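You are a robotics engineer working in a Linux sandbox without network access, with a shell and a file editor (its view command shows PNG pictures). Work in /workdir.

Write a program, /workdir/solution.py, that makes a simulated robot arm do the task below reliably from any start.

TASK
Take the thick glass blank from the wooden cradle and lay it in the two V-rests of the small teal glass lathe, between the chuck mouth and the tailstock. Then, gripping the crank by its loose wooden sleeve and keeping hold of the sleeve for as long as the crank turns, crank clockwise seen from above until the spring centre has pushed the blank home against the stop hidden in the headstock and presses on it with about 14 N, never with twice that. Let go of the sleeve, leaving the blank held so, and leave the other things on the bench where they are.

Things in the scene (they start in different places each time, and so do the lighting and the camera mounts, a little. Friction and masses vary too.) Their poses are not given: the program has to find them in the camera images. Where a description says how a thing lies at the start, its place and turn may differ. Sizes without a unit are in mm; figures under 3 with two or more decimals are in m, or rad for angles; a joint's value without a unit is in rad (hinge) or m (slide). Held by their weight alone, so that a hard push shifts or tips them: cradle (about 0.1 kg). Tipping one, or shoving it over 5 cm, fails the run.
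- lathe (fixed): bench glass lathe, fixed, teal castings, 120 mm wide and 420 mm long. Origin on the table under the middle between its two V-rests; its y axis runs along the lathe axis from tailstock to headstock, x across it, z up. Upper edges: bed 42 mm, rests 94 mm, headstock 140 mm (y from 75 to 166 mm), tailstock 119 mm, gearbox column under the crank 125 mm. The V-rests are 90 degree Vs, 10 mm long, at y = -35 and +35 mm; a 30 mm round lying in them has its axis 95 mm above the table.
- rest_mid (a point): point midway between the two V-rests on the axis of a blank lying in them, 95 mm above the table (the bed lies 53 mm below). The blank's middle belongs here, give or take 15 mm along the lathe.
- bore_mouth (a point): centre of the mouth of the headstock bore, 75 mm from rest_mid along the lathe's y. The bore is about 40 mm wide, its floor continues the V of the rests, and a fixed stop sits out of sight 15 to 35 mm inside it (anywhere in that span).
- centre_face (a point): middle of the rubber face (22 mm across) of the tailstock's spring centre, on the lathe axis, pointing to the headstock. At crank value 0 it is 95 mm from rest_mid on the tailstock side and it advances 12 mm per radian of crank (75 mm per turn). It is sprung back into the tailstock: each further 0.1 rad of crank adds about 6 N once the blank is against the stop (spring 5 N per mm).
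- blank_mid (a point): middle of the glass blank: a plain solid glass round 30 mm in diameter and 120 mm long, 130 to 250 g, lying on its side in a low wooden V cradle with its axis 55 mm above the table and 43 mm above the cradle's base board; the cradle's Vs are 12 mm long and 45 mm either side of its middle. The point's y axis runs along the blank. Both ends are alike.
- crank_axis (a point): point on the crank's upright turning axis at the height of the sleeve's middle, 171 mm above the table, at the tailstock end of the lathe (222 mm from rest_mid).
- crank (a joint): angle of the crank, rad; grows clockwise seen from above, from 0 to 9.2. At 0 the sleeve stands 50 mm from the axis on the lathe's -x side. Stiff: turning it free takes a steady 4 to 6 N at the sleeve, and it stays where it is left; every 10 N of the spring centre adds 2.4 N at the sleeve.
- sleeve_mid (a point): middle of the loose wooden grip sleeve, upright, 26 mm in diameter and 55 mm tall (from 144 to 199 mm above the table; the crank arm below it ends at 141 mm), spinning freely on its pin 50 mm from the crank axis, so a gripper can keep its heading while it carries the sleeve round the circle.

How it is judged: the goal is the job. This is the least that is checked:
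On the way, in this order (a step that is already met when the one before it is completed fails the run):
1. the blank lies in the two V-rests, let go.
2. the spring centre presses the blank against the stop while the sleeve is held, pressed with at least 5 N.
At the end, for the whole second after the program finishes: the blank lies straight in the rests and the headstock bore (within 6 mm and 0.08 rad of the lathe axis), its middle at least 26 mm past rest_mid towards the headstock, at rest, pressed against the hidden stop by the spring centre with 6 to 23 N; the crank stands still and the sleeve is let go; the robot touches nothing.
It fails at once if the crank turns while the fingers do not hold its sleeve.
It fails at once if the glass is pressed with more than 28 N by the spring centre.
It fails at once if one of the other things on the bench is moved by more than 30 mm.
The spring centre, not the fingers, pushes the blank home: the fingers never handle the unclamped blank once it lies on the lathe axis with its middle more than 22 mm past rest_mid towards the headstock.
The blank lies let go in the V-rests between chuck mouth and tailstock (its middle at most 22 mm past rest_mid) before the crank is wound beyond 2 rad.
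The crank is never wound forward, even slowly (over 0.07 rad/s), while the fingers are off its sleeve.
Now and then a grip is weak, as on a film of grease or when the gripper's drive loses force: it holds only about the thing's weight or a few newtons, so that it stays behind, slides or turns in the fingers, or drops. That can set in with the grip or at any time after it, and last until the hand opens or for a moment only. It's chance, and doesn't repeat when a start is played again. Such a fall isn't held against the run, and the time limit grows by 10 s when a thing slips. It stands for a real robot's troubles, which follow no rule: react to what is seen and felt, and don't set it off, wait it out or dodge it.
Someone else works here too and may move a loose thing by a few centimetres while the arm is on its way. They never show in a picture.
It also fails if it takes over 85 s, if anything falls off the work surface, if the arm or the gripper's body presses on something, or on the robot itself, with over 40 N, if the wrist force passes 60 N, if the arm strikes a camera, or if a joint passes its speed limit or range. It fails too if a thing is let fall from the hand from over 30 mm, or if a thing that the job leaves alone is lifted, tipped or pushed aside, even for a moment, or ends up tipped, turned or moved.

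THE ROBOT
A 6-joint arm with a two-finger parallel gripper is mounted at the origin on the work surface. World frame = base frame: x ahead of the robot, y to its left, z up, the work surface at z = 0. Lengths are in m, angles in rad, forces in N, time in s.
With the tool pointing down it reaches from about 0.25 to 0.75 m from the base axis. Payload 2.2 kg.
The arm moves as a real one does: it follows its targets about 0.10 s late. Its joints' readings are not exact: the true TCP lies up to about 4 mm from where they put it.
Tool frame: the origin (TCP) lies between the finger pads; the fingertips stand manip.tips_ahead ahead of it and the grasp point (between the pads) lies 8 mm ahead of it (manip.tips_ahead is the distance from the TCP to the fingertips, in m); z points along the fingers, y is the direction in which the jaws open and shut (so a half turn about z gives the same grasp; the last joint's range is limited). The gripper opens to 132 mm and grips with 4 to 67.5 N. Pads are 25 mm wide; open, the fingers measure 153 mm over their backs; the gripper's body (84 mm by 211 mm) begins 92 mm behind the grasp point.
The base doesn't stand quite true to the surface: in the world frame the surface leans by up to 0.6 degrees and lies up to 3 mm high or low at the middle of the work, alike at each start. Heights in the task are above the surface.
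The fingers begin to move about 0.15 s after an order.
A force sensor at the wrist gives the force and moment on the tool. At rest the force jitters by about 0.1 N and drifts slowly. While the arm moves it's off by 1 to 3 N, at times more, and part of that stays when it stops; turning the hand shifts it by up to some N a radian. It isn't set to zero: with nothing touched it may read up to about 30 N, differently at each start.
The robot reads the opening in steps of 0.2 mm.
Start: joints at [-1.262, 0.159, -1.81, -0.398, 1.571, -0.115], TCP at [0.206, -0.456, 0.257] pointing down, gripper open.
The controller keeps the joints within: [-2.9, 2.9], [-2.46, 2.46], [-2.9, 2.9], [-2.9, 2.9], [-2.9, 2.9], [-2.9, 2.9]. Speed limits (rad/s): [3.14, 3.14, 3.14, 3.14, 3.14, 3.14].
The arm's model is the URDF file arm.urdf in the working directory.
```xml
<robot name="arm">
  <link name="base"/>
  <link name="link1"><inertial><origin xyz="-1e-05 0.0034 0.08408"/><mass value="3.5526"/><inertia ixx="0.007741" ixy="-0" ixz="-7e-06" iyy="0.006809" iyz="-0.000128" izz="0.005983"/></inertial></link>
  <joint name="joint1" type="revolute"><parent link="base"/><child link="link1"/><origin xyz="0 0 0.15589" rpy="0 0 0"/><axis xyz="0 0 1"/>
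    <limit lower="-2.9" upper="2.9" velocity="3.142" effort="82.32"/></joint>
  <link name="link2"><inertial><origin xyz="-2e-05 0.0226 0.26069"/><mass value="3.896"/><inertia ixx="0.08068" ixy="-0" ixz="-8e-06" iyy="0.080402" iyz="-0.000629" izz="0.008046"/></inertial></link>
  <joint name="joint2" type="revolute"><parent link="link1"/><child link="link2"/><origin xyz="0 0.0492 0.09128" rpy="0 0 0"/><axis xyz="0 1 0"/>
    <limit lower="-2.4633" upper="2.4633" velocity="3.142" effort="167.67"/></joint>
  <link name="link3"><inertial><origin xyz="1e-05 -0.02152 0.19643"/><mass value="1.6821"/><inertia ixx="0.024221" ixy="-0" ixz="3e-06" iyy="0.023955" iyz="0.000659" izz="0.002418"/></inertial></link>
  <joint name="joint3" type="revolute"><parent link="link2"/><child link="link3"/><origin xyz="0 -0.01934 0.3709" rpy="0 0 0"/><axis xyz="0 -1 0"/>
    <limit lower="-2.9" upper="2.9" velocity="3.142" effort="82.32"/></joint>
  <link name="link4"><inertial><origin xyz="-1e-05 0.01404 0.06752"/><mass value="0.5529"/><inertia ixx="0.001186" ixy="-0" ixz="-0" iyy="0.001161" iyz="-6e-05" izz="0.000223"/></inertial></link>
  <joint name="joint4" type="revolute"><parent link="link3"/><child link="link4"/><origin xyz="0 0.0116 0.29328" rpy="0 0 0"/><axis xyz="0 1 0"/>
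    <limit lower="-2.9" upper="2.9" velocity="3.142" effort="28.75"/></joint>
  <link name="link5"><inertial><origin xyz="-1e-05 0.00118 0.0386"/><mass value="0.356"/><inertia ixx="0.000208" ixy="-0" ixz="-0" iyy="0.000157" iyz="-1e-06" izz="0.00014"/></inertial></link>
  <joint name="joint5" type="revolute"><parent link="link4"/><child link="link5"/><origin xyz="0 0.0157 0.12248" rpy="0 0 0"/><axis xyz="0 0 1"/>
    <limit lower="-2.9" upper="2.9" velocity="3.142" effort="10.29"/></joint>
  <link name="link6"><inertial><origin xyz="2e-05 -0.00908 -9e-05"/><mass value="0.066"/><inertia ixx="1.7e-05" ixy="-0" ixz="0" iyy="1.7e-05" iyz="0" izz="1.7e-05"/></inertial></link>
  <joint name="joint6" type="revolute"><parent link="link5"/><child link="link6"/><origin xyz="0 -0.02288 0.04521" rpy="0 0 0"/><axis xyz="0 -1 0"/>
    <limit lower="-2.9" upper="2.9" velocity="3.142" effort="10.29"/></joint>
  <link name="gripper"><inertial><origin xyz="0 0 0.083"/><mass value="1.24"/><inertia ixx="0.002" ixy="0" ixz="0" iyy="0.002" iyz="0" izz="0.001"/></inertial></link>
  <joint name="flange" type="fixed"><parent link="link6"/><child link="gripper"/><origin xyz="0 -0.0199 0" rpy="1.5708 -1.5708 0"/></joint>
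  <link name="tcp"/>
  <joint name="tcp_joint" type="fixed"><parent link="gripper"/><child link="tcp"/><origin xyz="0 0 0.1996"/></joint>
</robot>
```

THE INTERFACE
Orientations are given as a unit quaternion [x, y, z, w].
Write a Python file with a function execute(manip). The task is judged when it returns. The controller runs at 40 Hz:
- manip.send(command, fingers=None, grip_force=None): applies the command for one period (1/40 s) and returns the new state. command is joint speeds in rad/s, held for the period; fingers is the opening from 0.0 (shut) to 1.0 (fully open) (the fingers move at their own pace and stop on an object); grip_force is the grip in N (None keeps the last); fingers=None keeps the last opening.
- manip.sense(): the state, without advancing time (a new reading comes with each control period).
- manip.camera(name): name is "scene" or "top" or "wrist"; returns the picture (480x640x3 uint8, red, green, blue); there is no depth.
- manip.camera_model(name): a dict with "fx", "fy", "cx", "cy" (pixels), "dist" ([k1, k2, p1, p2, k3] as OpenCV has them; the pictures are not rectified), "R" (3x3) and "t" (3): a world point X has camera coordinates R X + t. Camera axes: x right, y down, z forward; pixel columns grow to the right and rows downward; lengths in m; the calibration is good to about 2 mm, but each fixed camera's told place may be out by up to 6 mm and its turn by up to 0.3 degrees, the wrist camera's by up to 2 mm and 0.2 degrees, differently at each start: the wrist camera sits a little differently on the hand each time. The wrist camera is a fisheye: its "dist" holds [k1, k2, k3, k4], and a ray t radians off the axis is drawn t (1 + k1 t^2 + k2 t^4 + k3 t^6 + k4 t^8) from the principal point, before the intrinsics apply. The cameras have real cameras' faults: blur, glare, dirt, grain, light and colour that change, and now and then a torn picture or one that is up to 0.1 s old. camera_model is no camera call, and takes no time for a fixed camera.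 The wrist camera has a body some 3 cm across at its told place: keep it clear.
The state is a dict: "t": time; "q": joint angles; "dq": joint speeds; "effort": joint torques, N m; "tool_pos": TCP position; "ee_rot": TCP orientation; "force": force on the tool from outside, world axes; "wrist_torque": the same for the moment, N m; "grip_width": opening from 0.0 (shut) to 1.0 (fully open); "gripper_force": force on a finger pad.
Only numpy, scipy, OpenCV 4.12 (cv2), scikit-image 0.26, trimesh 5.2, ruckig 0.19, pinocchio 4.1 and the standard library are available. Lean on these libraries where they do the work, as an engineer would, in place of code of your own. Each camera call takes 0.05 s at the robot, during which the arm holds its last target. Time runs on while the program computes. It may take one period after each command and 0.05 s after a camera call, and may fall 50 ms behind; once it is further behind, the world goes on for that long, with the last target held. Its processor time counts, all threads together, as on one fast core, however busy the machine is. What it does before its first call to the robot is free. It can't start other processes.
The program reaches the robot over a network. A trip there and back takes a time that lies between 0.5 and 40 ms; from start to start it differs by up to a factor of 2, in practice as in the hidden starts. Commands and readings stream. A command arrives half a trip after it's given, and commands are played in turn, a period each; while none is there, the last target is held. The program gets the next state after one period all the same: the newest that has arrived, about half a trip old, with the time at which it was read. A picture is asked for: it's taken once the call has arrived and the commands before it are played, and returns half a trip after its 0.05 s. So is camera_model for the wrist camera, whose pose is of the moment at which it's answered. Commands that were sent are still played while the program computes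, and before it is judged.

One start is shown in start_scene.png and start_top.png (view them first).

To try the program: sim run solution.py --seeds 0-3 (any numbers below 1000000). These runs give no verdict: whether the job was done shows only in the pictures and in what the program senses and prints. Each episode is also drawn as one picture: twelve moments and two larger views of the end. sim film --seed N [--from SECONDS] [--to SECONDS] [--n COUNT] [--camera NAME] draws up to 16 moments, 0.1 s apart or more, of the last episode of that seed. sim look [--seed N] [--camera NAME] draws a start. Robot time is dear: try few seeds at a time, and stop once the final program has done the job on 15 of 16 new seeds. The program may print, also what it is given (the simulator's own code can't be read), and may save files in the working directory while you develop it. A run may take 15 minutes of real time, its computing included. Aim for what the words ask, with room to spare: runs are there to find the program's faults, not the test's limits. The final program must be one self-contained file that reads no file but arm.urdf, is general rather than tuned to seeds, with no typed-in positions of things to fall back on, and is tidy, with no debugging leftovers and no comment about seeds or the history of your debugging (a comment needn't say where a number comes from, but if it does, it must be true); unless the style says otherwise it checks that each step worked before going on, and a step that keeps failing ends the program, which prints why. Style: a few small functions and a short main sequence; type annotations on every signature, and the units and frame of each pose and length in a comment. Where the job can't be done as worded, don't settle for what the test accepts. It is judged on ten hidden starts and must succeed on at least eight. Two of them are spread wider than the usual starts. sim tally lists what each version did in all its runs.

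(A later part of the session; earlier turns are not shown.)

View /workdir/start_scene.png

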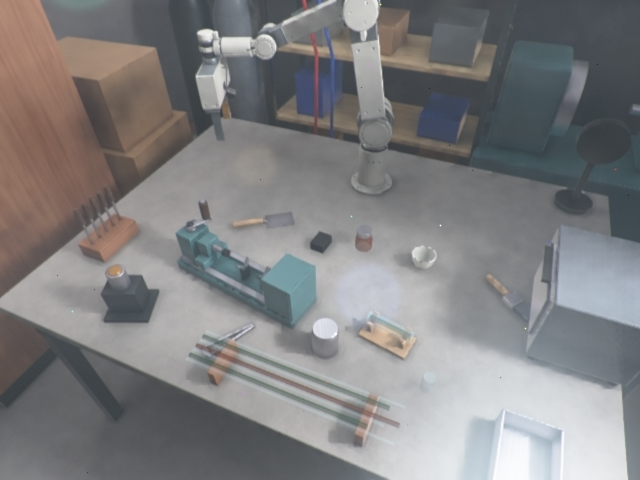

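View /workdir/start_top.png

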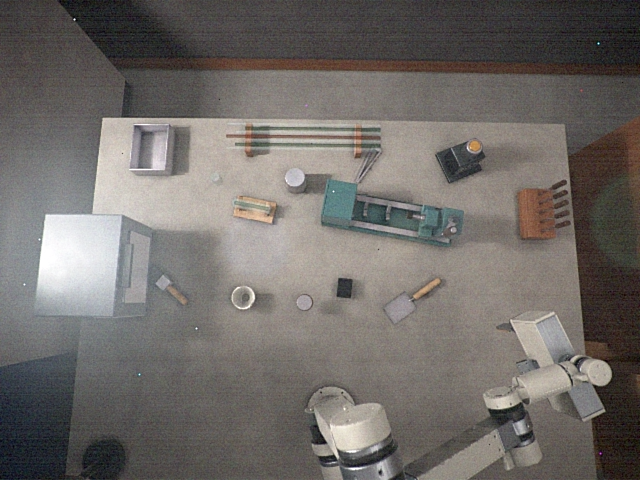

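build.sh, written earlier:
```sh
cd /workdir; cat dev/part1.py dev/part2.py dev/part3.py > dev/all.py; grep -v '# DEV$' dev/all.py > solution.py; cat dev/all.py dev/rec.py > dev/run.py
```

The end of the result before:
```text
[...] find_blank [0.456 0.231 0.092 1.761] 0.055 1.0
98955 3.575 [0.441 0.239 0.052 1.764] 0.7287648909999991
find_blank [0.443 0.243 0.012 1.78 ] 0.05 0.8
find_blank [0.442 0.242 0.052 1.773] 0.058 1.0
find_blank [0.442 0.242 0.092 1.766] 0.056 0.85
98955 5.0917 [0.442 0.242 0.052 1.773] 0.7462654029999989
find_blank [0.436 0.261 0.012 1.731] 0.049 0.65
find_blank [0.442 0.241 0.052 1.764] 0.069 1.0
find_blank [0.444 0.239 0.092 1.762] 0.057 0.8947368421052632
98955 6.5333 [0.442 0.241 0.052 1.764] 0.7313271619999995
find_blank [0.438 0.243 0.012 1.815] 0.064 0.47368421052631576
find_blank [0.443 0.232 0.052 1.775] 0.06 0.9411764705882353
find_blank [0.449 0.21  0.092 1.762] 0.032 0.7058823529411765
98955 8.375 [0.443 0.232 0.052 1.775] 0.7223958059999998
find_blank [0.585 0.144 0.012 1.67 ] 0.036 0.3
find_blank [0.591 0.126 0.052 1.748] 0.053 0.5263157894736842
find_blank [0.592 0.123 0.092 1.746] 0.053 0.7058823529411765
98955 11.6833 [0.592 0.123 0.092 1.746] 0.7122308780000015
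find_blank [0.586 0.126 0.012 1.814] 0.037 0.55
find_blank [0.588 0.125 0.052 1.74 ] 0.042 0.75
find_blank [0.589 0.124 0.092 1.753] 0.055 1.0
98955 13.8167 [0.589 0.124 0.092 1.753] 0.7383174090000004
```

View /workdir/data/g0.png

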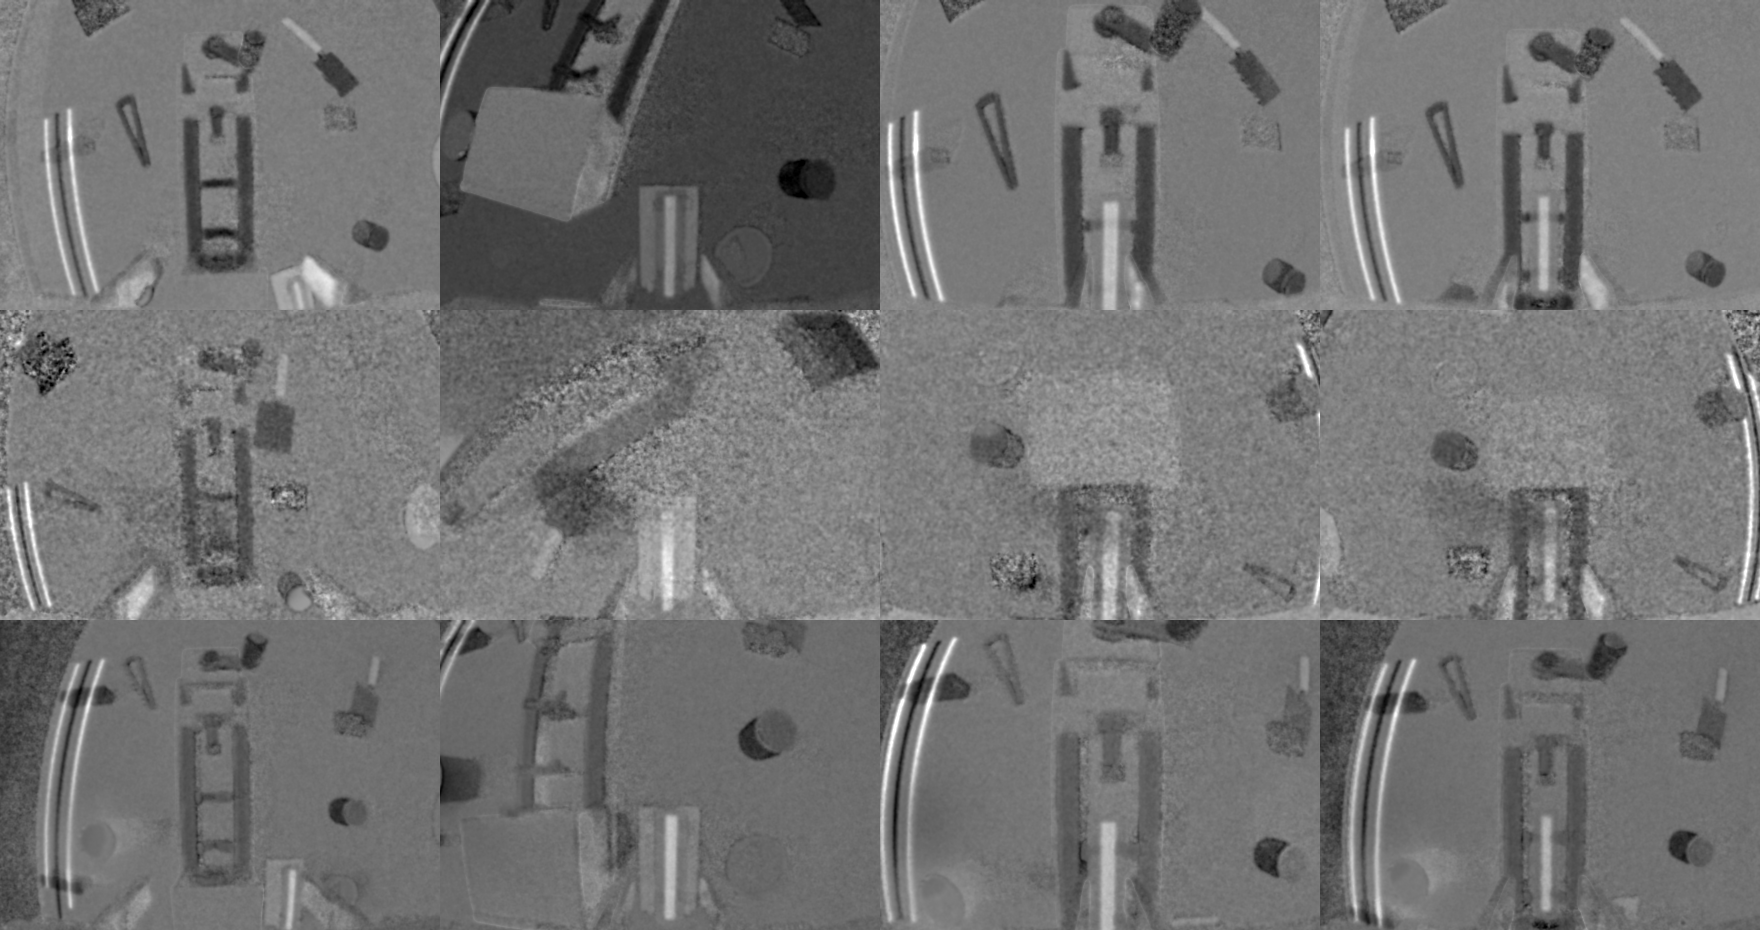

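```bash
cd /workdir; cat > dev/ed.py <<'E'
def edit(fn,*pairs):
    s=open(fn).read()
    for a,b in pairs:
        assert a in s,a
        s=s.replace(a,b)
    open(fn,'w').write(s)
E
python - <<'E'
import sys; sys.path.insert(0,'dev'); from ed import edit
edit('dev/part1.py',
("    return View(image - np.median(image[60:HAND_ROW:6, 120:520:6], axis=(0, 1)), model)","    middle = image[20:HAND_ROW:6, 100:540:6]\n    return View(image - np.median(middle - middle.mean(axis=2, keepdims=True), axis=(0, 1)), model)"),
("# log of red, green and blue, relative to the prevailing colour","# log of red, green and blue, balanced so that the table is grey"),
("for d in (-0.003, -0.001, 0.001, 0.003)]","for d in np.linspace(-0.004, 0.004, 5)]"))
edit('dev/part3.py',("            arm.rise(CARRY_Z)\n            blank =","            arm.rise(CARRY_Z)\n            arm.open(0.1)\n            blank ="),
("find_blank(arm.look(), rests","find_blank(arm.look(settle=0.1), rests"))
edit('dev/part2.py',("best, best_contrast = None, 0.012","best, best_contrast = None, 0.015"))
E
sh dev/build.sh; sim run dev/run.py --seeds 20-25 | grep -v drawn
```

```text
seed 20: ran (46.24 s, 1.02 s of it while the program computed)
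  peaks (forces smoothed over 0.04 s; joint_speed as a share of its limit): {'wrist_N': 20.22, 'joint_speed': 0.68}
  printed:
      3.4 lathe [ 0.5435  0.0624 -0.002   1.6674] 0.86875 0.47648194
      5.4 find_blank [0.4004 0.2713 0.053  1.1084] 0.051 1.0
      6.8 find_blank [0.3993 0.2704 0.053  1.1071] 0.058 1.0
      8.4 at grasp [0.0009 0.0012 0.     0.0089] 1.0
     10.0 closed 0.029332003626473258 39.99109447002411 [-0.076   0.0169  0.1974]
     12.6 line up 0.0026677945488491816 -0.0004144030107571242 1.0 0.6744186046511628 [-0.0012 -0.0007  0.      0.0014] [-0.0004  0.0005  0.     -0.0022]
     14.4 seated [-0.0022 -0.0035  0.1073] [-1.4221  0.1319  5.6586] 12
     16.1 find_blank [0.5426 0.0603 0.093  1.6669] 0.062 1.0
     16.1 blank [-0.0011 -0.002   0.095 ] -0.0005381262503225681
     17.8 cap [ 0.5109 -0.1625  0.201 ] 0.4609044
     20.7 closed 0.024357570262919313 39.935402646660805 [-3.9694 -0.5253  9.5289]
     20.9 in hand [ 0.5099 -0.1615  0.201 ] 0.5311118
     43.4 eased 2.810520076710534 [-2.4108 -3.342  -1.5815]
     44.2 turned 6.184458203315463 3.2531654017311036
     44.6 after 6.211589119061534
     44.6 Done: the blank presses on the stop with about 14 N.
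    data/run_59746.pkl
    slid -0.002 0.0011 nan 0 score [0.4685 0.4837 0.5284]
seed 21: ran (52.06 s, 1.02 s of it while the program computed)
  peaks (forces smoothed over 0.04 s; joint_speed as a share of its limit): {'wrist_N': 21.04, 'joint_speed': 0.72}
  printed:
      3.0 lathe [ 0.4339 -0.1084 -0.0021  1.4039] 0.8734939759036144 0.57990485
      5.2 find_blank [0.4868 0.351  0.0529 1.5868] 0.057 1.0
      6.7 find_blank [0.4862 0.35   0.0529 1.5879] 0.062 1.0
      8.3 at grasp [ 0.      0.      0.     -0.0033] 1.0
      9.9 closed 0.029332003626473258 39.9993234872818 [0.5148 0.5952 1.774 ]
     13.1 line up 0.002134653465879776 -0.0006662965308436115 1.0 0.7558139534883721 [-0.0007 -0.0003  0.     -0.0019] [-0.0009 -0.0004  0.     -0.0037]
     14.9 seated [-0.0015 -0.0038  0.1085] [ 0.5047 -0.8531  6.3964] 12
     16.5 find_blank [ 0.4327 -0.1112  0.0929  1.4061] 0.067 1.0
     16.5 blank [-0.0007 -0.003   0.095 ] 0.002279843968773898
     18.2 cap [ 0.358  -0.2923  0.2009] 0.3851243
     21.1 closed 0.024357570262919313 39.94685299694538 [-1.      0.5625  5.3395]
     21.3 in hand [ 0.358  -0.2923  0.2009] 0.26513386
     49.2 eased 1.2079867482854714 [-1.885   1.2295 -0.7369]
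     50.0 turned 7.260790310847852 3.4328141120429825
     50.5 after 7.2668388921770894
     50.5 Done: the blank presses on the stop with about 14 N.
    data/run_79985.pkl
    slid -0.0014 0.0007 nan 0 score [0.1994 0.2429 0.2914]
seed 22: ran (54.23 s, 1.02 s of it while the program computed)
  peaks (forces smoothed over 0.04 s; joint_speed as a share of its limit): {'wrist_N': 19.55, 'joint_speed': 0.6}
  printed:
      3.1 lathe [ 0.5174 -0.098  -0.0026  1.6349] 0.8375 0.35462904
      5.4 find_blank [0.5627 0.3441 0.0524 1.6527] 0.047 0.95
      6.8 find_blank [0.5619 0.3473 0.0524 1.6576] 0.042 1.0
      8.4 at grasp [ 0.0002  0.0005  0.     -0.0037] 1.0
     10.0 closed 0.029332003626473258 39.997737407684326 [-0.7762 -0.1023  0.6137]
     13.2 line up 0.002367301839350787 -0.0003251023599194578 1.0 0.7674418604651163 [-0.0011 -0.0007  0.     -0.0033] [-0.0009 -0.0001  0.     -0.003 ]
     15.0 seated [-0.0018 -0.0041  0.1078] [-3.9268  1.7276 16.1208] 12
     16.6 find_blank [ 0.5163 -0.1014  0.0924  1.6378] 0.042 1.0
     16.6 blank [-0.0013 -0.0033  0.095 ] 0.002937826724271675
     18.3 cap [ 0.4776 -0.3135  0.2004] 0.27441287
     21.3 closed 0.024357570262919313 39.96346905827522 [-1.8813  0.815   1.5128]
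     21.4 in hand [ 0.4776 -0.3145  0.2004] 0.17992671
     51.4 eased 2.7700649120107057 [-3.7403  0.8361  4.0481]
     52.2 turned 7.374964012940455 3.4490504319340864
     52.6 after 7.31963888629875
     52.6 Done: the blank presses on the stop with about 14 N.
    data/run_59.pkl
    slid -0.003 0.0011 nan 0 score [0.0861 0.1398 0.2182]
seed 23: ran (51.05 s, 1.14 s of it while the program computed)
  peaks (forces smoothed over 0.04 s; joint_speed as a share of its limit): {'wrist_N': 26.06, 'joint_speed': 0.69}
  printed:
      3.2 lathe [ 0.5083 -0.0481 -0.0017  1.4143] 0.879746835443038 0.42548126
      5.3 find_blank [0.542  0.2869 0.0533 1.4089] 0.046 1.0
      6.7 find_blank [0.5416 0.2852 0.0533 1.4031] 0.056 1.0
      8.3 at grasp [0.0005 0.0014 0.     0.0006] 1.0
      9.9 closed 0.029332003626473258 39.98540639877319 [-0.5344  0.1418  0.2547]
     12.7 line up 0.0013481224331745151 0.0012166752062420876 1.0 0.7325581395348837 [-0.0006 -0.0003  0.     -0.0026] [0.     0.001  0.     0.0026]
     14.3 seated [-0.0018 -0.0052  0.1076] [-0.7126  0.0537  4.3589] 12
     16.0 find_blank [ 0.5065 -0.0508  0.0933  1.4203] 0.057 1.0
     16.0 blank [-0.0014 -0.0029  0.095 ] 0.006031986426734637
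     17.7 cap [ 0.4247 -0.2484  0.2013] 0.4090088
     20.6 closed 0.024357570262919313 39.89677673613187 [ 4.0767 -6.2299  0.6365]
     20.8 in hand [ 0.4237 -0.2484  0.2013] 0.46534303
     48.1 eased 1.9830310954767965 [-3.014   0.8856  1.2706]
     48.9 turned 7.095646677611353 3.253585134845382
     49.4 after 7.077253635845537
     49.4 Done: the blank presses on the stop with about 14 N.
    data/run_67806.pkl
    slid -0.0019 0.0 nan 0 score [0.3976 0.435  0.5219]
seed 24: stopped at 68.35 s: the program stopped with an error, or used up its computing time (68.35 s, 7.67 s of it while the program computed)
  peaks (forces smoothed over 0.04 s; joint_speed as a share of its limit): {'wrist_N': 18.56, 'joint_speed': 0.65}
  printed:
    Traceback (most recent call last):
      File "/workdir/dev/run.py", line 758, in execute
        pickle.dump((log,shots,DEV),open(fn,'wb')); pickle.dump((SLID,crops),open(fn+'x','wb'))
        ~~~~~~~~~~~^^^^^^^^^^^^^^^^^^^^^^^^^^^^^^^
    OSError: [Errno 27] File too large
      3.0 lathe [ 0.4636 -0.071  -0.0027  1.5712] 0.891566265060241 0.6153194
      5.1 find_blank [0.5389 0.312  0.0523 1.8878] 0.04 0.55
      7.1 find_blank [0.3633 0.175  0.0523 0.8441] 0.004 0.5
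      9.2 find_blank [0.3325 0.5132 0.0523 0.1159] 0.025 0.35
     10.9 find_blank [0.5353 0.3088 0.0123 1.8797] 0.038 0.5
     11.1 find_blank [0.5326 0.3145 0.0523 1.8785] 0.043 0.5
     11.4 find_blank [0.5357 0.3151 0.0923 1.894 ] 0.043 0.5
     12.7 find_blank [0.5357 0.3112 0.0123 1.9064] 0.042 0.4
     12.9 find_blank [0.529  0.3284 0.0523 1.9088] 0.044 0.45
     13.1 find_blank [0.5273 0.3419 0.0923 1.8949] 0.044 0.5
     14.8 find_blank [0.5079 0.3301 0.0123 1.898 ] 0.035 1.0
     15.0 find_blank [0.5078 0.3176 0.0523 1.8998] 0.033 1.0
     15.2 find_blank [0.5147 0.2808 0.0923 1.8851] 0.029 0.8947368421052632
     17.6 find_blank [0.5412 0.3151 0.0123 1.9052] 0.04 0.55
     17.8 find_blank [0.5329 0.32   0.0523 1.9033] 0.039 0.65
     18.0 find_blank [0.5272 0.3182 0.0923 1.8954] 0.036 0.95
     18.1 find_blank [0.5052 0.3098 0.0123 1.8909] 0.037 0.95
     18.3 find_blank [0.5321 0.3173 0.0523 1.8759] 0.036 0.5
     18.5 find_blank [0.5336 0.3261 0.0923 1.8756] 0.041 0.5
     20.1 find_blank [0.5443 0.2845 0.1378 1.9044] 0.032 0.55
     20.1 The blank is not in the rests: looking for it.
     21.6 find_blank [0.5291 0.327  0.0123 1.8701] 0.038 0.5
     21.8 find_blank [0.5326 0.3164 0.0523 1.8734] 0.041 0.5
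     22.1 find_blank [0.5315 0.3222 0.0923 1.8743] 0.041 0.5
     23.4 find_blank [0.5098 0.3078 0.0123 1.8896] 0.037 0.95
     23.6 find_blank [0.5276 0.3365 0.0523 1.9059] 0.04 0.4
     23.8 find_blank [0.5262 0.3443 0.0923 1.9002] 0.041 0.45
     26.1 find_blank [0.5128 0.3159 0.0123 1.8959] 0.036 0.9
     26.3 find_blank [0.532  0.3167 0.0523 1.8935] 0.035 0.95
     26.5 find_blank [0.485  0.2981 0.0923 1.9037] 0.032 0.55
     26.6 find_blank [0.5025 0.3202 0.0123 1.8916] 0.036 0.9
     26.8 find_blank [0.5332 0.3165 0.0523 1.8794] 0.036 0.5
     27.0 find_blank [0.5367 0.3154 0.0923 1.8875] 0.039 0.5
     27.0 blank [0.0453 0.3882 0.058 ] 0.3203308163905878
     28.9 find_blank [0.5071 0.3172 0.0553 1.9003] 0.045 1.0
     30.4 at grasp [-0.0002 -0.0001  0.     -0.0049] 1.0
     32.1 closed 0.029332003626473258 39.999529123306274 [-0.2409  0.2429  1.8542]
     35.1 line up 0.0038686363172527344 0.0002569294281566867 1.0 0.7325581395348837 [-0.0008 -0.0003  0.     -0.0033] [ 0.0019  0.      0.     -0.0029]
     36.6 seated [-0.0037 -0.0044  0.1103] [-2.228  -0.0695  3.6553] 12
     38.2 find_blank [ 0.462  -0.0746  0.0923  1.5763] 0.055 1.0
     38.2 blank [-0.0017 -0.0036  0.095 ] 0.005104219262975107
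     39.9 cap [ 0.4177 -0.267   0.2003] 0.5138244
     43.0 closed 0.024357570262919313 39.87613369245082 [ 8.3266 -4.4038 -5.0621]
     43.2 in hand [ 0.4167 -0.266   0.2003] 0.5485566
     66.8 eased 2.9410315597633985 [ 1.9027 -3.5674 -7.9136]
     67.6 turned 6.549879262828638 3.3625012155160414
     68.0 after 6.569664718590294
     68.0 Done: the blank presses on the stop with about 14 N.
    data/run_94910.pkl
seed 25: ran (45.08 s, 1.0 s of it while the program computed)
  peaks (forces smoothed over 0.04 s; joint_speed as a share of its limit): {'wrist_N': 26.54, 'joint_speed': 0.7}
  printed:
      3.3 lathe [ 0.4739  0.0454 -0.0034  1.519 ] 0.9096385542168675 0.44192207
      5.1 find_blank [0.6292 0.2283 0.0516 1.5139] 0.054 1.0
      6.6 find_blank [0.6278 0.2284 0.0516 1.51  ] 0.063 1.0
      8.2 at grasp [-0.0003 -0.0005  0.     -0.0045] 1.0
      9.9 closed 0.029332003626473258 40.000049471855164 [-1.4539  0.0963  3.7195]
     12.4 line up 0.0036701262488785767 -0.0009489847981358759 1.0 0.7558139534883721 [-0.0005 -0.0009  0.     -0.0019] [ 0.0014 -0.0016  0.     -0.0027]
     14.5 seated [-0.0031 -0.0029  0.1054] [-3.9248  0.0208 14.3191] 12
     16.1 find_blank [0.4733 0.0425 0.0916 1.5193] 0.064 1.0
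     16.1 blank [-0.0005 -0.0029  0.095 ] 0.0002815664064752532
     17.8 cap [ 0.4094 -0.1683  0.1996] 0.40776858
     21.1 closed 0.024357570262919313 39.94335300018065 [ 7.0851 -2.6733 -3.2295]
     21.2 in hand [ 0.4084 -0.1673  0.1996] 0.32807764
     42.2 eased 2.4858044923790867 [-8.2664 -4.4263  5.0219]
     43.0 turned 6.008124974927345 3.50311338089603
     43.5 after 6.060046028888651
     43.5 Done: the blank presses on the stop with about 15 N.
    data/run_89843.pkl
    slid -0.0011 0.001 nan 0 score [0.2221 0.2421 0.2857]
6 run
```

```bash
cd /workdir; python - <<'E'
import sys; sys.path.insert(0,'dev'); from ed import edit
edit('dev/rec.py',("        pickle.dump((log,shots,DEV),open(fn,'wb'))","        shots=[(n,m,[f[:320] for f in fr] if n=='wrist' else fr,s) for n,m,fr,s in shots[:18]]\n        pickle.dump((log,shots,DEV),open(fn,'wb'))"))
E
sh dev/build.sh; cp dev/run.py dev/short.py; cat >> dev/short.py <<'E'
def seek_cradle(arm,fv,lathe):
    place = spot_cradle(fv, []); print(place)
    arm.move(hand_pose(place, TRAVEL_Z, arm.heading_for(place, place[3]))); arm.look(); arm.opening=.056; arm.rise(.125); arm.look()
    raise Failure('dev')
E
sim run dev/short.py --seeds 24; cat dev/all.py > dev/t.py; cat >> dev/t.py <<'E'
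import pickle
log,sh,D=pickle.load(open('data/run_94910.pkl','rb')); o=[]
for n,m,fr,s in sh[4:6]:
    v=make_view(fr,m,True); g=lambda W:np.dstack([np.clip(128+1000*np.nan_to_num(np.min([v.image@np.float32(w) for w in W],0))[100:310,220:420],0,255)]*3)
    o.append(np.hstack([fr[0][100:310,220:420,::-1],g(GREEN),g(GREEN[:1]),g(GREEN[1:]),g([(-1,1,0)])]))
    for p in [(250,300),(250,312),(250,325),(250,340),(250,350),(150,350)]: print(p,v.image[p]-v.image[p].mean())
cv2.imwrite('data/g0.png',cv2.resize(np.vstack(o).astype(np.uint8),None,fx=1.8,fy=1.8))
E
python dev/t.py
```

View /workdir/data/g0.png

```text
seed 24: ran (7.63 s, 0.45 s of it while the program computed)
  peaks (forces smoothed over 0.04 s; joint_speed as a share of its limit): {'wrist_N': 2.61, 'joint_speed': 0.65}
  printed:
      3.1 lathe [ 0.4636 -0.071  -0.0027  1.5712] 0.891566265060241 0.6153194
      3.5 [0.512 0.312 0.012 1.885]
      6.0 Stopped: dev.
    data/run_94910.pkl
seed 24 drawn, picture: /workdir/pics/film_18_24.png
1 run
(250, 300) [ 0.00191593  0.0001936  -0.00210905]
(250, 312) [ 0.11831284  0.04420614 -0.16251945]
(250, 325) [-0.05297995  0.05671978 -0.00374031]
(250, 340) [ 0.11621523  0.04238081 -0.15859604]
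(250, 350) [ 0.0012126   0.00073719 -0.00194931]
(150, 350) [-0.00481367  0.00243092  0.00238228]
(250, 300) [ 0.08170605  0.01499701 -0.09670258]
(250, 312) [ 0.10002804  0.04747581 -0.14750385]
(250, 325) [ 2.8610229e-06  3.1317234e-02 -3.1319618e-02]
(250, 340) [ 0.00499344  0.02793407 -0.03292847]
(250, 350) [ 0.12885475  0.03386831 -0.16272354]
(150, 350) [-0.00091839  0.00024605  0.00067234]
```

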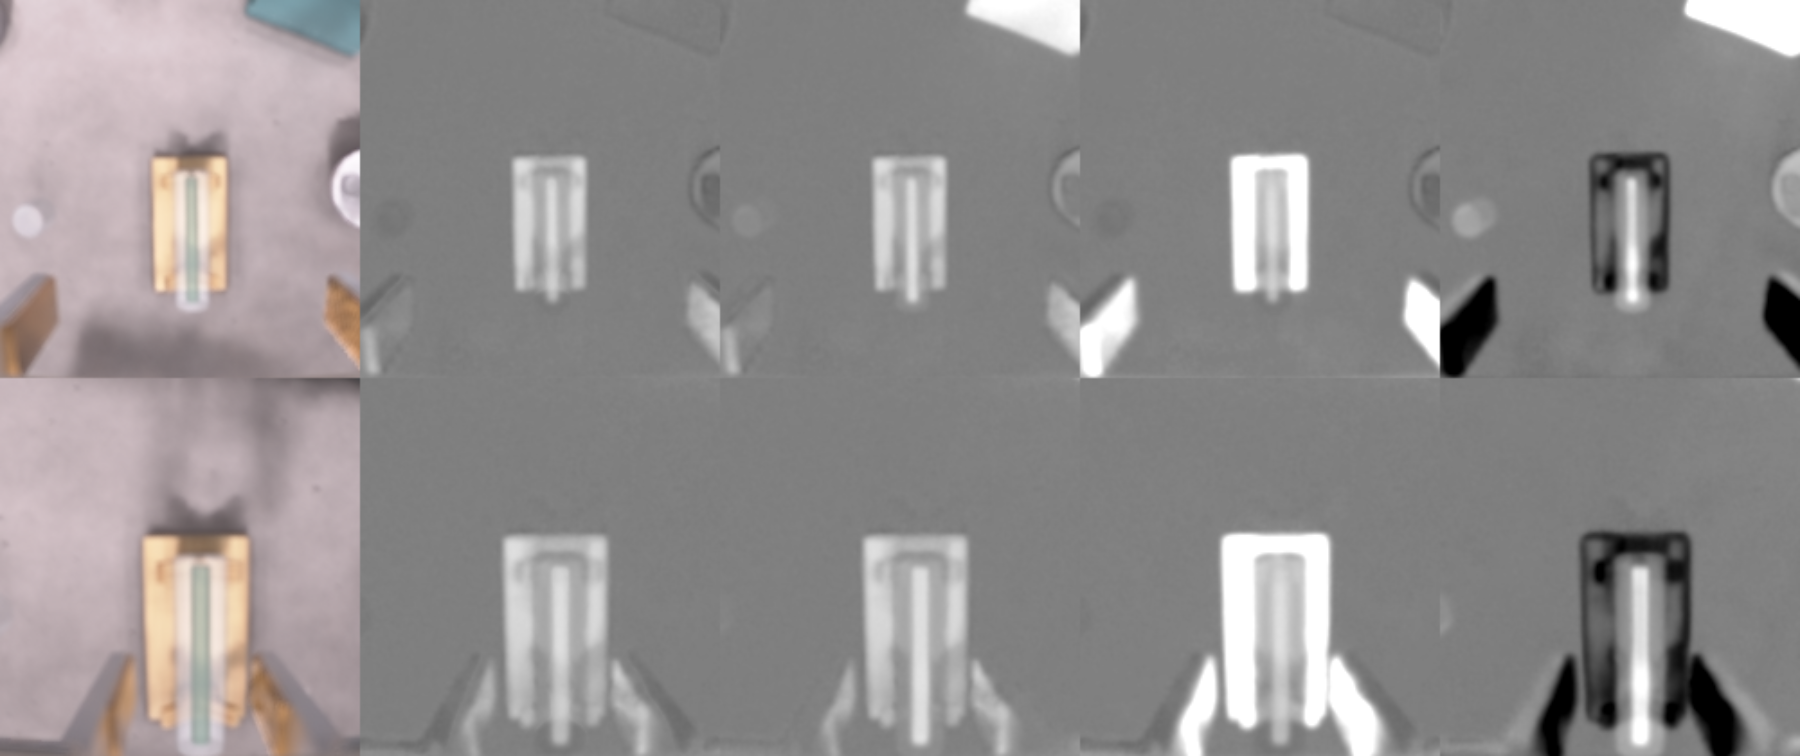

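```bash
cd /workdir; python - <<'E'
import sys; sys.path.insert(0,'dev'); from ed import edit
s=open('dev/part1.py').read()
a=s.index('def match('); b=s.index('def edge_probes')
s=s[:a]+'''def match(values: Array, grid: Array, parts: Sequence[Sequence[Patch]], turns: int, allowed: Array,
          apart: float) -> list[tuple[float, Array]]:
    """The three best matches of a pattern, as (contrast of its weakest part, pose), apart by so much (m).

    The pattern is tried at so many turns over 180 degrees, at the allowed points of the grid.
    """
    step, headings = grid[0, 1, 0] - grid[0, 0, 0], np.arange(turns) * np.pi / turns
    scores = np.array([np.min([cv2.filter2D(values, -1, contrast_kernel(part, heading, step)) for part in parts], axis=0)
                       for heading in headings])
    best, matches = np.where(allowed, scores.max(axis=0), -np.inf), []
    for _ in range(3):
        row, column = np.unravel_index(best.argmax(), best.shape)
        point = grid[row, column]
        matches.append((float(best[row, column]), np.append(point, headings[scores[:, row, column].argmax()])))
        best[np.linalg.norm(grid - point, axis=-1) < apart] = -np.inf
    return matches


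'''+s[b:]
s=s.replace("GREEN = [(-0.5, 1.0, -0.5), (-0.1, 1.0, -0.9)]  # the first is blind to wood, the second to teal","GREEN = [(-0.72, 1.0, -0.28), (-0.1, 1.0, -0.9)]  # the first is low on wood, the second on teal")
open('dev/part1.py','w').write(s)
s=open('dev/part2.py').read()
a=s.index('def spot_cradle'); b=s.index('def triangulate')
s=s[:a]+'''def spot_cradles(views: Sequence[View]) -> list[Array]:
    """Rough poses at which a fixed camera shows something like the cradle's board, best first."""
    grid, places = bench_grid(0.012), []
    woods = [np.clip(colour_map(view, grid, WOOD), 0, 0.15) for view in views]
    matches = [found for wood in woods for found in match(wood, grid, CRADLE_PARTS, 15, reachable(grid), 0.08)]
    for _, pose in sorted(matches, key=lambda found: -found[0]):
        if all(np.linalg.norm(pose[:2] - place[:2]) > 0.08 for place in places):
            places.append(pose)
    return places


def find_blank(view: View, near: Array, radius: float, heights: Sequence[float]) -> Array | None:
    """Pose of the blank's middle, if it is seen within radius (m) of near at one of the heights (m, world)."""
    matches = []
    for z in heights:
        grid = level_grid(np.array([near[0], near[1], z]), radius + 0.07, 0.002 if radius < 0.1 else 0.003)
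        allowed = (np.linalg.norm(grid[..., :2] - near[:2], axis=-1) < radius) & reachable(grid)
        matches += match(colour_map(view, grid, GREEN), grid, CORE_PARTS, 30, allowed, 0.02)
    for contrast, pose in sorted(matches, key=lambda found: -found[0]):
        pose, share = fit_edges([view], pose, CORE_EDGES, GREEN, (0.005, 0.003))
        print("find_blank", pose, round(contrast, 3), round(share, 2))  # DEV
        if contrast > 0.015 and share > 0.7:
            return pose
    return None


'''+s[b:]
open('dev/part2.py','w').write(s)
edit('dev/part3.py',('''    tried: list[Array] = []
    for _ in range(3):
        place = spot_cradle(fixed_views, tried)
''','''    places = spot_cradles(fixed_views)
    for place in places[:2]:
'''),("        tried.append(place)\n",""),("tried[0]","places[0]"))
E
sh dev/build.sh; cat dev/all.py > dev/t.py; cat >> dev/t.py <<'E'
import pickle,glob,builtins
cv2.setNumThreads(1)
np.set_printoptions(precision=3,suppress=True,linewidth=200)
P=[]
def print(*a): P.append(a[2:])
def go(tag,v,near,r,z):
    P.clear(); b=find_blank(v,near,r,[z]); return '%s %s %s'%(tag,P[:2],None if b is None else (b[:2]-near[:2])*1000)
for f in sorted(glob.glob('data/run_*.pkl')):
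    log,sh,D=pickle.load(open(f,'rb')); V=[make_view(fr,m,n=='wrist') for n,m,fr,s in sh[:9]]
    l,_=fit_edges(V[2:4],spot_lathe(V[0]),LATHE_EDGES,TEAL,(.018,.012,.006,.004),.004); c=spot_cradles(V[:2])[0]
    builtins.print(f[9:],go('hi',V[4],c,.09,l[2]+.055),go('lo',V[5],c,.07,l[2]+.055),go('rest',V[8],l,.04,l[2]+.095) if len(V)>8 else '',go('empty',V[3],l,.09,l[2]+.095))
for f in sorted(glob.glob('data/p2_*')):
    sh,L,C=pickle.load(open(f,'rb')); V=[make_view(s[2],s[1],s[0]=='wrist') for s in sh]; c=np.array(C[1:])
    builtins.print(f[-8:],go('hi',V[4],c,.09,.054),go('lo',V[5],c,.07,.054))
sh,_=pickle.load(open('data/p1.pkl','rb'))
for s in sh[10:]: builtins.print(go('s0',make_view(s[3],s[2],True),np.array([.44,.34]),.09,.054))
E
python dev/t.py
```

```text
59.pkl hi [(0.064, 1.0)] [2.641 9.34 ] lo [(0.058, 0.85)] [2.36  7.611] rest [(0.042, 1.0)] [-1.175 -3.414] empty [(0.008, 0.35), (0.007, 0.2)] None
59746.pkl hi [(0.066, 0.95)] [4.198 2.781] lo [(0.069, 0.95)] [2.869 1.075] rest [(0.062, 1.0)] [-0.907 -2.129] empty [(0.012, 0.5), (0.011, 0.35)] None
65366.pkl hi [(0.048, 0.85)] [-8.128  5.607] lo [(0.062, 0.85)] [-9.446  2.902] rest [(0.04, 0.65), (0.031, 0.58)] None empty [(0.015, 0.45), (0.013, 0.3)] None
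67806.pkl hi [(0.064, 1.0)] [-2.362 -4.955] lo [(0.072, 1.0)] [-2.458 -6.666] rest [(0.057, 1.0)] [-1.996 -2.978] empty [(0.019, 0.45), (0.019, 0.5)] None
79985.pkl hi [(0.065, 1.0)] [-1.264 11.334] lo [(0.066, 1.0)] [-1.92   9.993] rest [(0.067, 1.0)] [-1.148 -3.333] empty [(0.013, 0.55), (0.011, 0.25)] None
82808.pkl hi [(0.059, 1.0)] [4.015 0.837] lo [(0.063, 1.0)] [ 3.095 -0.24 ] rest [(0.05, 1.0)] [-0.401 -1.996] empty [(0.015, 0.6), (0.014, 0.45)] None
89843.pkl hi [(0.06, 1.0)] [13.302  7.571] lo [(0.063, 1.0)] [11.803  7.566] rest [(0.064, 1.0)] [-0.681 -2.873] empty [(0.016, 0.4), (0.013, 0.3)] None
94910.pkl hi [(0.049, 0.85)] [-4.469  7.442] lo [(0.058, 1.0)] [-5.333  5.691]  empty [(0.007, 0.35), (0.006, 0.3)] None
98955.pkl hi [(0.063, 0.9)] [10.764 -9.895] lo [(0.07, 0.9)] [ 10.053 -12.62 ] rest [(0.056, 1.0)] [ 0.677 -2.513] empty [(0.017, 0.4), (0.012, 0.25)] None
7178.pkl hi [(0.058, 1.0)] [ 0.503 -0.588] lo [(0.062, 1.0)] [-0.47  -0.789]
7879.pkl hi [(0.027, 1.0)] [ 1.529 -4.2  ] lo [(0.033, 1.0)] [ 0.895 -5.196]
7914.pkl hi [(0.005, 0.55), (0.004, 0.5)] None lo [(0.009, 0.44), (0.005, 0.3)] None
8723.pkl hi [(0.047, 0.85)] [-2.232  4.09 ] lo [(0.058, 0.95)] [-4.899 -1.548]
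1010.pkl hi [(0.042, 1.0)] [-0.314 11.832] lo [(0.051, 1.0)] [-0.628 11.081]
3713.pkl hi [(0.06, 1.0)] [-2.843 -4.208] lo [(0.06, 0.9)] [-3.21  -3.507]
s0 [(0.041, 0.85)] [-2.429  5.585]
s0 [(0.062, 1.0)] [1.375 8.502]
s0 [(0.054, 1.0)] [1.468 8.097]
s0 [(0.025, 1.0)] [1.648 7.252]
s0 [(0.049, 1.0)] [-1.195  9.429]
s0 [(0.055, 1.0)] [-1.562  9.163]
```

```bash
cd /workdir; python - <<'E'
import sys; sys.path.insert(0,'dev'); from ed import edit
edit('dev/part1.py',('''    """Merge pictures of a still scene; the median of three drops a torn one."""
    a, b, c = frames[0], frames[len(frames) // 2], frames[-1]
    median = np.maximum(np.minimum(a, b), np.minimum(np.maximum(a, b), c))
    image = np.log(cv2.GaussianBlur(median.astype(np.float32), (0, 0), 0.8) + 15)
''','''    """Average pictures of a still scene, leaving out each pixel's extremes and with them a torn picture."""
    total, count = np.sum(frames, axis=0, dtype=np.float32), len(frames)
    if count > 2:
        total, count = total - np.max(frames, axis=0) - np.min(frames, axis=0), count - 2
    image = np.log(cv2.GaussianBlur(total / count, (0, 0), 0.8) + 15)
'''))
edit('dev/part2.py',("if contrast > 0.015 and share > 0.7:","if share > 0.6 and contrast * share > 0.016:"))
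edit('dev/part3.py',("for _ in range(3)]\n        return make_view","for _ in range(5)]\n        return make_view"),
("if slid() > 0.0035 and slid() > 0.0035:","if slid() > MAX_SLIDE and slid() > MAX_SLIDE:"),
("SLEEVE_DIAMETER, SLEEVE_OPENING = 0.026, 0.056  # m","SLEEVE_DIAMETER, SLEEVE_OPENING, MAX_SLIDE = 0.026, 0.056, 0.004  # m"),
("PRESS_TURN + 0.15","PRESS_TURN + 0.25"),("2.75, 2.4","2.72, 2.4"),
("arm.heading_for(sleeve, lathe","arm.heading_for(axis, lathe"),("arm.heading_for(cap, lathe","arm.heading_for(axis, lathe"),
("    loads: Loads = []\n    for _ in range(4):","    loads: Loads = []\n    for _ in range(5):"))
edit('dev/rec.py',("s.fr[-2:]","s.fr[-4:]"),("[f[:320] for f in fr] if n=='wrist' else fr","[f[:320] for f in fr[:3]] if n=='wrist' else fr[:3]"),
("r=manip.send(c,**(HOOK(log,k) if 'HOOK' in globals() else k)); log","r=HOOK(manip,c,k) if 'HOOK' in globals() else manip.send(c,**k); log"))
E
sh dev/build.sh; cat dev/all.py > dev/t.py; cat >> dev/t.py <<'E'
import pickle
log,sh,D=pickle.load(open('data/run_59746.pkl','rb')); V=[make_view(fr,m,False) for n,m,fr,s in sh[:2]]; o=[]
for z in (.15,.19,.23,.27):
    g=level_grid(np.array([.42,.7,z]),.24,.001)[::-1]
    a,b=[np.nan_to_num(sample(v,g,[(.33,.33,.33)])) for v in V]; e=lambda x:np.clip(np.hypot(cv2.Sobel(x,-1,1,0),cv2.Sobel(x,-1,0,1))*900,0,255)
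    o.append(np.dstack([e(a)*0,e(a),e(b)]))
cv2.imwrite('data/g0.png',np.hstack(o).astype(np.uint8))
E
python dev/t.py
cat > dev/hook.txt <<'E'
H=dict(n=0,k=0,prev=0,done=set())
def HOOK(manip,c,k):
    s=manip.sense(); k=dict(k); w=s['grip_width']*132; held=k['fingers']==0 and k['grip_force']>39
    if held and not H['prev']: H['n']+=1; H['k']=0; H['what']='blank' if w>27 else 'sleeve'; H[H['what']]=H.get(H['what'],0)+1
    H['prev']=held; H['k']+=1; fake=False
    if held and H['what']=='blank' and H['blank']==1 and DROP<H['k']<DROP+14: k['fingers']=.3
    if held and H['what']=='sleeve' and H['sleeve']==1 and H['k']>WEAK: k['grip_force']=4; fake=FAKE
    r=manip.send(c,**k)
    if fake: r=dict(r,gripper_force=40.)
    return r
E
(cat dev/run.py dev/hook.txt; echo "DROP=62;WEAK=150;FAKE=True") > dev/fault.py; sim run dev/fault.py --seeds 21,23 | grep -v drawn
```

View /workdir/data/g0.png

```text
seed 21: ran (77.7 s, 4.6 s of it while the program computed)
  peaks (forces smoothed over 0.04 s; joint_speed as a share of its limit): {'wrist_N': 20.04, 'joint_speed': 0.72}
  printed:
      3.4 lathe [ 0.4338 -0.1083 -0.002   1.4056] 0.9156626506024096 0.58343893
      5.8 find_blank [0.4868 0.3514 0.053  1.587 ] 0.064 1.0
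      7.3 find_blank [0.4863 0.3503 0.053  1.5833] 0.07 1.0
      9.1 at grasp [ 0.0004 -0.007   0.     -0.0101] 1.0
     10.7 closed 0.029332003626473258 39.999868869781494 [0.8823 0.642  1.5564]
     13.0 The blank is not in the rests: looking for it.
     15.1 find_blank [0.4578 0.1258 0.093  1.5264] 0.026 0.68
     17.9 find_blank [0.4566 0.1832 0.053  1.5319] 0.016 0.85
     17.9 find_blank [0.4526 0.1744 0.093  1.5336] 0.016 0.6
     17.9 find_blank [0.4485 0.13   0.093  1.4453] 0.015 0.45
     17.9 find_blank [0.4461 0.123  0.053  1.3   ] 0.015 0.45
     17.9 find_blank [0.4593 0.1766 0.013  1.5247] 0.014 0.7
     17.9 find_blank [0.4528 0.1168 0.013  1.4354] 0.013 0.6
     17.9 find_blank [0.4592 0.12   0.093  1.7697] 0.01 0.45
     17.9 find_blank [0.4685 0.1164 0.053  1.9112] 0.009 0.4
     17.9 find_blank [0.4676 0.1184 0.013  1.8251] 0.009 0.5
     18.4 find_blank [0.4702 0.1734 0.093  1.5312] 0.018 0.5
     18.4 find_blank [0.4653 0.1806 0.053  1.5241] 0.016 0.75
     18.4 find_blank [0.4598 0.1758 0.013  1.5251] 0.015 0.7
     18.4 find_blank [0.4669 0.1277 0.093  1.4972] 0.015 0.45
     18.4 find_blank [0.4581 0.1222 0.053  1.4303] 0.014 0.65
     18.4 find_blank [0.453  0.1164 0.013  1.4286] 0.013 0.5
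     18.4 find_blank [0.4751 0.1122 0.053  1.8553] 0.009 0.35
     18.4 find_blank [0.4748 0.1128 0.093  1.7355] 0.008 0.45
     18.5 find_blank [0.4728 0.112  0.013  1.8576] 0.008 0.4
     20.2 find_blank [0.4605 0.2019 0.013  1.5185] 0.044 0.95
     22.7 find_blank [0.4613 0.2001 0.013  1.5234] 0.05 1.0
     23.1 find_blank [0.4608 0.197  0.013  1.5247] 0.051 0.95
     23.1 blank [-0.0235  0.3072  0.0175] 0.11904028974199132
     25.2 find_blank [0.4595 0.1997 0.0154 1.5244] 0.057 1.0
     27.5 at grasp [ 0.0003 -0.      0.     -0.0002] 1.0
     29.1 closed 0.029332003626473258 39.99900162220001 [0.5636 0.1999 2.045 ]
     32.2 line up 0.001779234416933322 -0.0007391444888409423 1.0 0.7674418604651163 [-0.0004 -0.0009  0.     -0.0048] [-0.0009 -0.0009  0.     -0.001 ]
     33.7 seated [-0.0014 -0.0038  0.11  ] [-3.9457 -0.6966 13.2207] 12
     35.5 find_blank [ 0.4325 -0.1117  0.093   1.4126] 0.071 1.0
     35.5 blank [-0.0007 -0.0036  0.095 ] 0.006929494375035317
     37.2 cap [ 0.3583 -0.2923  0.201 ] 0.3800618
     40.2 closed 0.024357570262919313 39.89557481251177 [-3.4653  2.8775 12.8109]
     40.4 in hand [ 0.3573 -0.2923  0.201 ] 0.27644503
     47.4 eased 1.5783462428369006 [-1.6379  1.5285  6.3461]
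     48.2 turned 2.9455363098794973 None
     48.2 The grip on the sleeve slipped: gripping again.
     49.5 cap [ 0.4433 -0.3213  0.201 ] 0.5731011
     52.5 closed 0.024357570262919313 39.98035792261362 [-0.7336 -0.5043  2.6689]
     52.8 in hand [ 0.4433 -0.3213  0.201 ] 0.58768445
     74.7 eased 1.928738379317687 [-2.5377  1.3573 -2.0442]
     75.5 turned 7.343653958114068 3.4983634216959345
     76.0 after 7.268632322713902
     76.0 Done: the blank presses on the stop with about 15 N.
    data/run_79985.pkl
    slid -0.005 0.0014 nan 0 score [0.236  0.2765 0.4728]
seed 23: ran (32.2 s, 6.31 s of it while the program computed)
  peaks (forces smoothed over 0.04 s; joint_speed as a share of its limit): {'wrist_N': 3.77, 'joint_speed': 0.69}
  printed:
      3.6 lathe [ 0.5089 -0.0481 -0.0019  1.4121] 0.8679245283018868 0.42373505
      5.7 find_blank [0.5418 0.2875 0.0531 1.4105] 0.064 1.0
      7.3 find_blank [0.5418 0.2855 0.0531 1.4062] 0.071 1.0
      9.0 at grasp [ 0.0001  0.0005  0.     -0.0011] 1.0
     10.6 closed 0.029332003626473258 39.99675929546356 [1.2193 0.5827 1.4685]
     12.9 The blank is not in the rests: looking for it.
     15.0 find_blank [0.5257 0.0829 0.0931 1.443 ] 0.052 0.7
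     17.7 find_blank [0.5324 0.0706 0.0931 1.4637] 0.044 0.7
     18.2 find_blank [0.5133 0.0726 0.0931 1.4303] 0.043 0.55
     18.2 find_blank [0.5086 0.0782 0.0531 1.4894] 0.042 0.45
     18.2 find_blank [0.5115 0.048  0.0931 1.4708] 0.037 0.6
     18.2 find_blank [0.5021 0.0849 0.0131 1.5035] 0.036 0.35
     18.2 find_blank [0.5041 0.0433 0.0531 1.4869] 0.036 0.4
     18.2 find_blank [0.4936 0.043  0.0131 1.4297] 0.034 0.45
     18.2 find_blank [0.5059 0.0906 0.0131 1.4475] 0.032 0.45
     18.2 find_blank [0.5179 0.0878 0.0931 1.4485] 0.028 0.45
     18.2 find_blank [0.5124 0.0944 0.0531 1.4486] 0.025 0.4
     20.0 find_blank [0.528  0.0585 0.0931 1.4389] 0.048 0.5
     20.0 find_blank [0.5295 0.061  0.0531 1.476 ] 0.037 0.45
     20.0 find_blank [ 0.5217 -0.0325  0.0931  1.6682] 0.037 0.45
     20.0 find_blank [ 0.5217 -0.0408  0.0531  1.6153] 0.036 0.35
     20.0 find_blank [0.5288 0.0646 0.0931 1.4388] 0.034 0.55
     20.0 find_blank [ 0.5217 -0.0632  0.0131  1.6524] 0.034 0.4
     20.0 find_blank [0.5311 0.0597 0.0131 1.486 ] 0.032 0.4
     20.0 find_blank [ 0.5173 -0.0134  0.0531  1.4319] 0.031 0.4
     20.0 find_blank [ 0.5172 -0.0326  0.0131  1.3565] 0.03 0.35
     22.3 find_blank [ 0.3008 -0.2288  0.0131  1.8162] 0.027 0.5
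     22.3 find_blank [ 0.466  -0.0845  0.0931  1.4474] 0.027 0.45
     22.3 find_blank [ 0.3179 -0.2243  0.0531  1.8057] 0.025 0.85
     25.3 find_blank [ 0.3021 -0.2396  0.0131  1.8128] 0.022 0.7
     25.3 find_blank [ 0.2997 -0.2321  0.0531  1.8219] 0.015 0.85
     25.3 find_blank [ 0.2955 -0.1819  0.0531  1.6024] 0.012 0.3
     25.3 find_blank [ 0.2942 -0.1815  0.0931  1.5939] 0.01 0.35
     25.3 find_blank [ 0.2998 -0.2373  0.0931  1.8241] 0.008 0.75
     25.3 find_blank [ 0.3031 -0.2443  0.0131  1.8306] 0.004 0.55
     25.3 find_blank [ 0.3345 -0.1761  0.0931  0.5248] 0.003 0.5
     25.4 find_blank [ 0.2947 -0.1739  0.0131  1.5237] 0.003 0.45
     25.4 find_blank [ 0.313  -0.1915  0.0531  1.3078] 0.002 0.4
     25.9 find_blank [ 0.2995 -0.2285  0.0131  1.8298] 0.027 0.95
     28.2 find_blank [ 0.526  -0.1461  0.0131  1.3854] 0.024 0.5
     28.2 find_blank [ 0.5412 -0.1278  0.0531  1.3741] 0.023 0.45
     28.2 find_blank [ 0.5297 -0.1303  0.0131  1.4222] 0.019 0.55
     28.2 find_blank [ 0.5581 -0.1196  0.0931  1.4175] 0.018 0.55
     28.2 find_blank [0.5002 0.0147 0.0931 2.6068] 0.017 0.35
     28.2 find_blank [0.4945 0.0114 0.0531 2.6446] 0.016 0.45
     28.2 find_blank [0.52   0.0031 0.0931 2.6369] 0.014 0.35
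     28.3 find_blank [0.4936 0.0228 0.0131 2.302 ] 0.013 0.35
     28.3 find_blank [ 0.5458 -0.111   0.0531  1.4295] 0.012 0.45
     30.6 find_blank [ 0.4722 -0.1197  0.0931  1.7695] 0.014 0.4
     30.6 find_blank [ 0.3023 -0.2337  0.0131  1.8192] 0.013 0.85
     30.6 find_blank [ 0.4729 -0.0352  0.0931  1.257 ] 0.013 0.45
     30.6 find_blank [ 0.4993 -0.0537  0.0531  0.8255] 0.012 0.2
     30.6 find_blank [ 0.4851 -0.1142  0.0531  1.7656] 0.012 0.3
     30.6 find_blank [ 0.5166 -0.0563  0.0131  0.8196] 0.011 0.4
     30.6 find_blank [ 0.485  -0.0252  0.0531  1.3605] 0.011 0.5
     30.6 find_blank [0.4532 0.0651 0.0931 1.4061] 0.01 0.6
     30.6 find_blank [ 0.5    -0.1147  0.0131  1.8046] 0.009 0.25
     30.6 Stopped: the blank is not to be seen.
    data/run_67806.pkl
2 run
```

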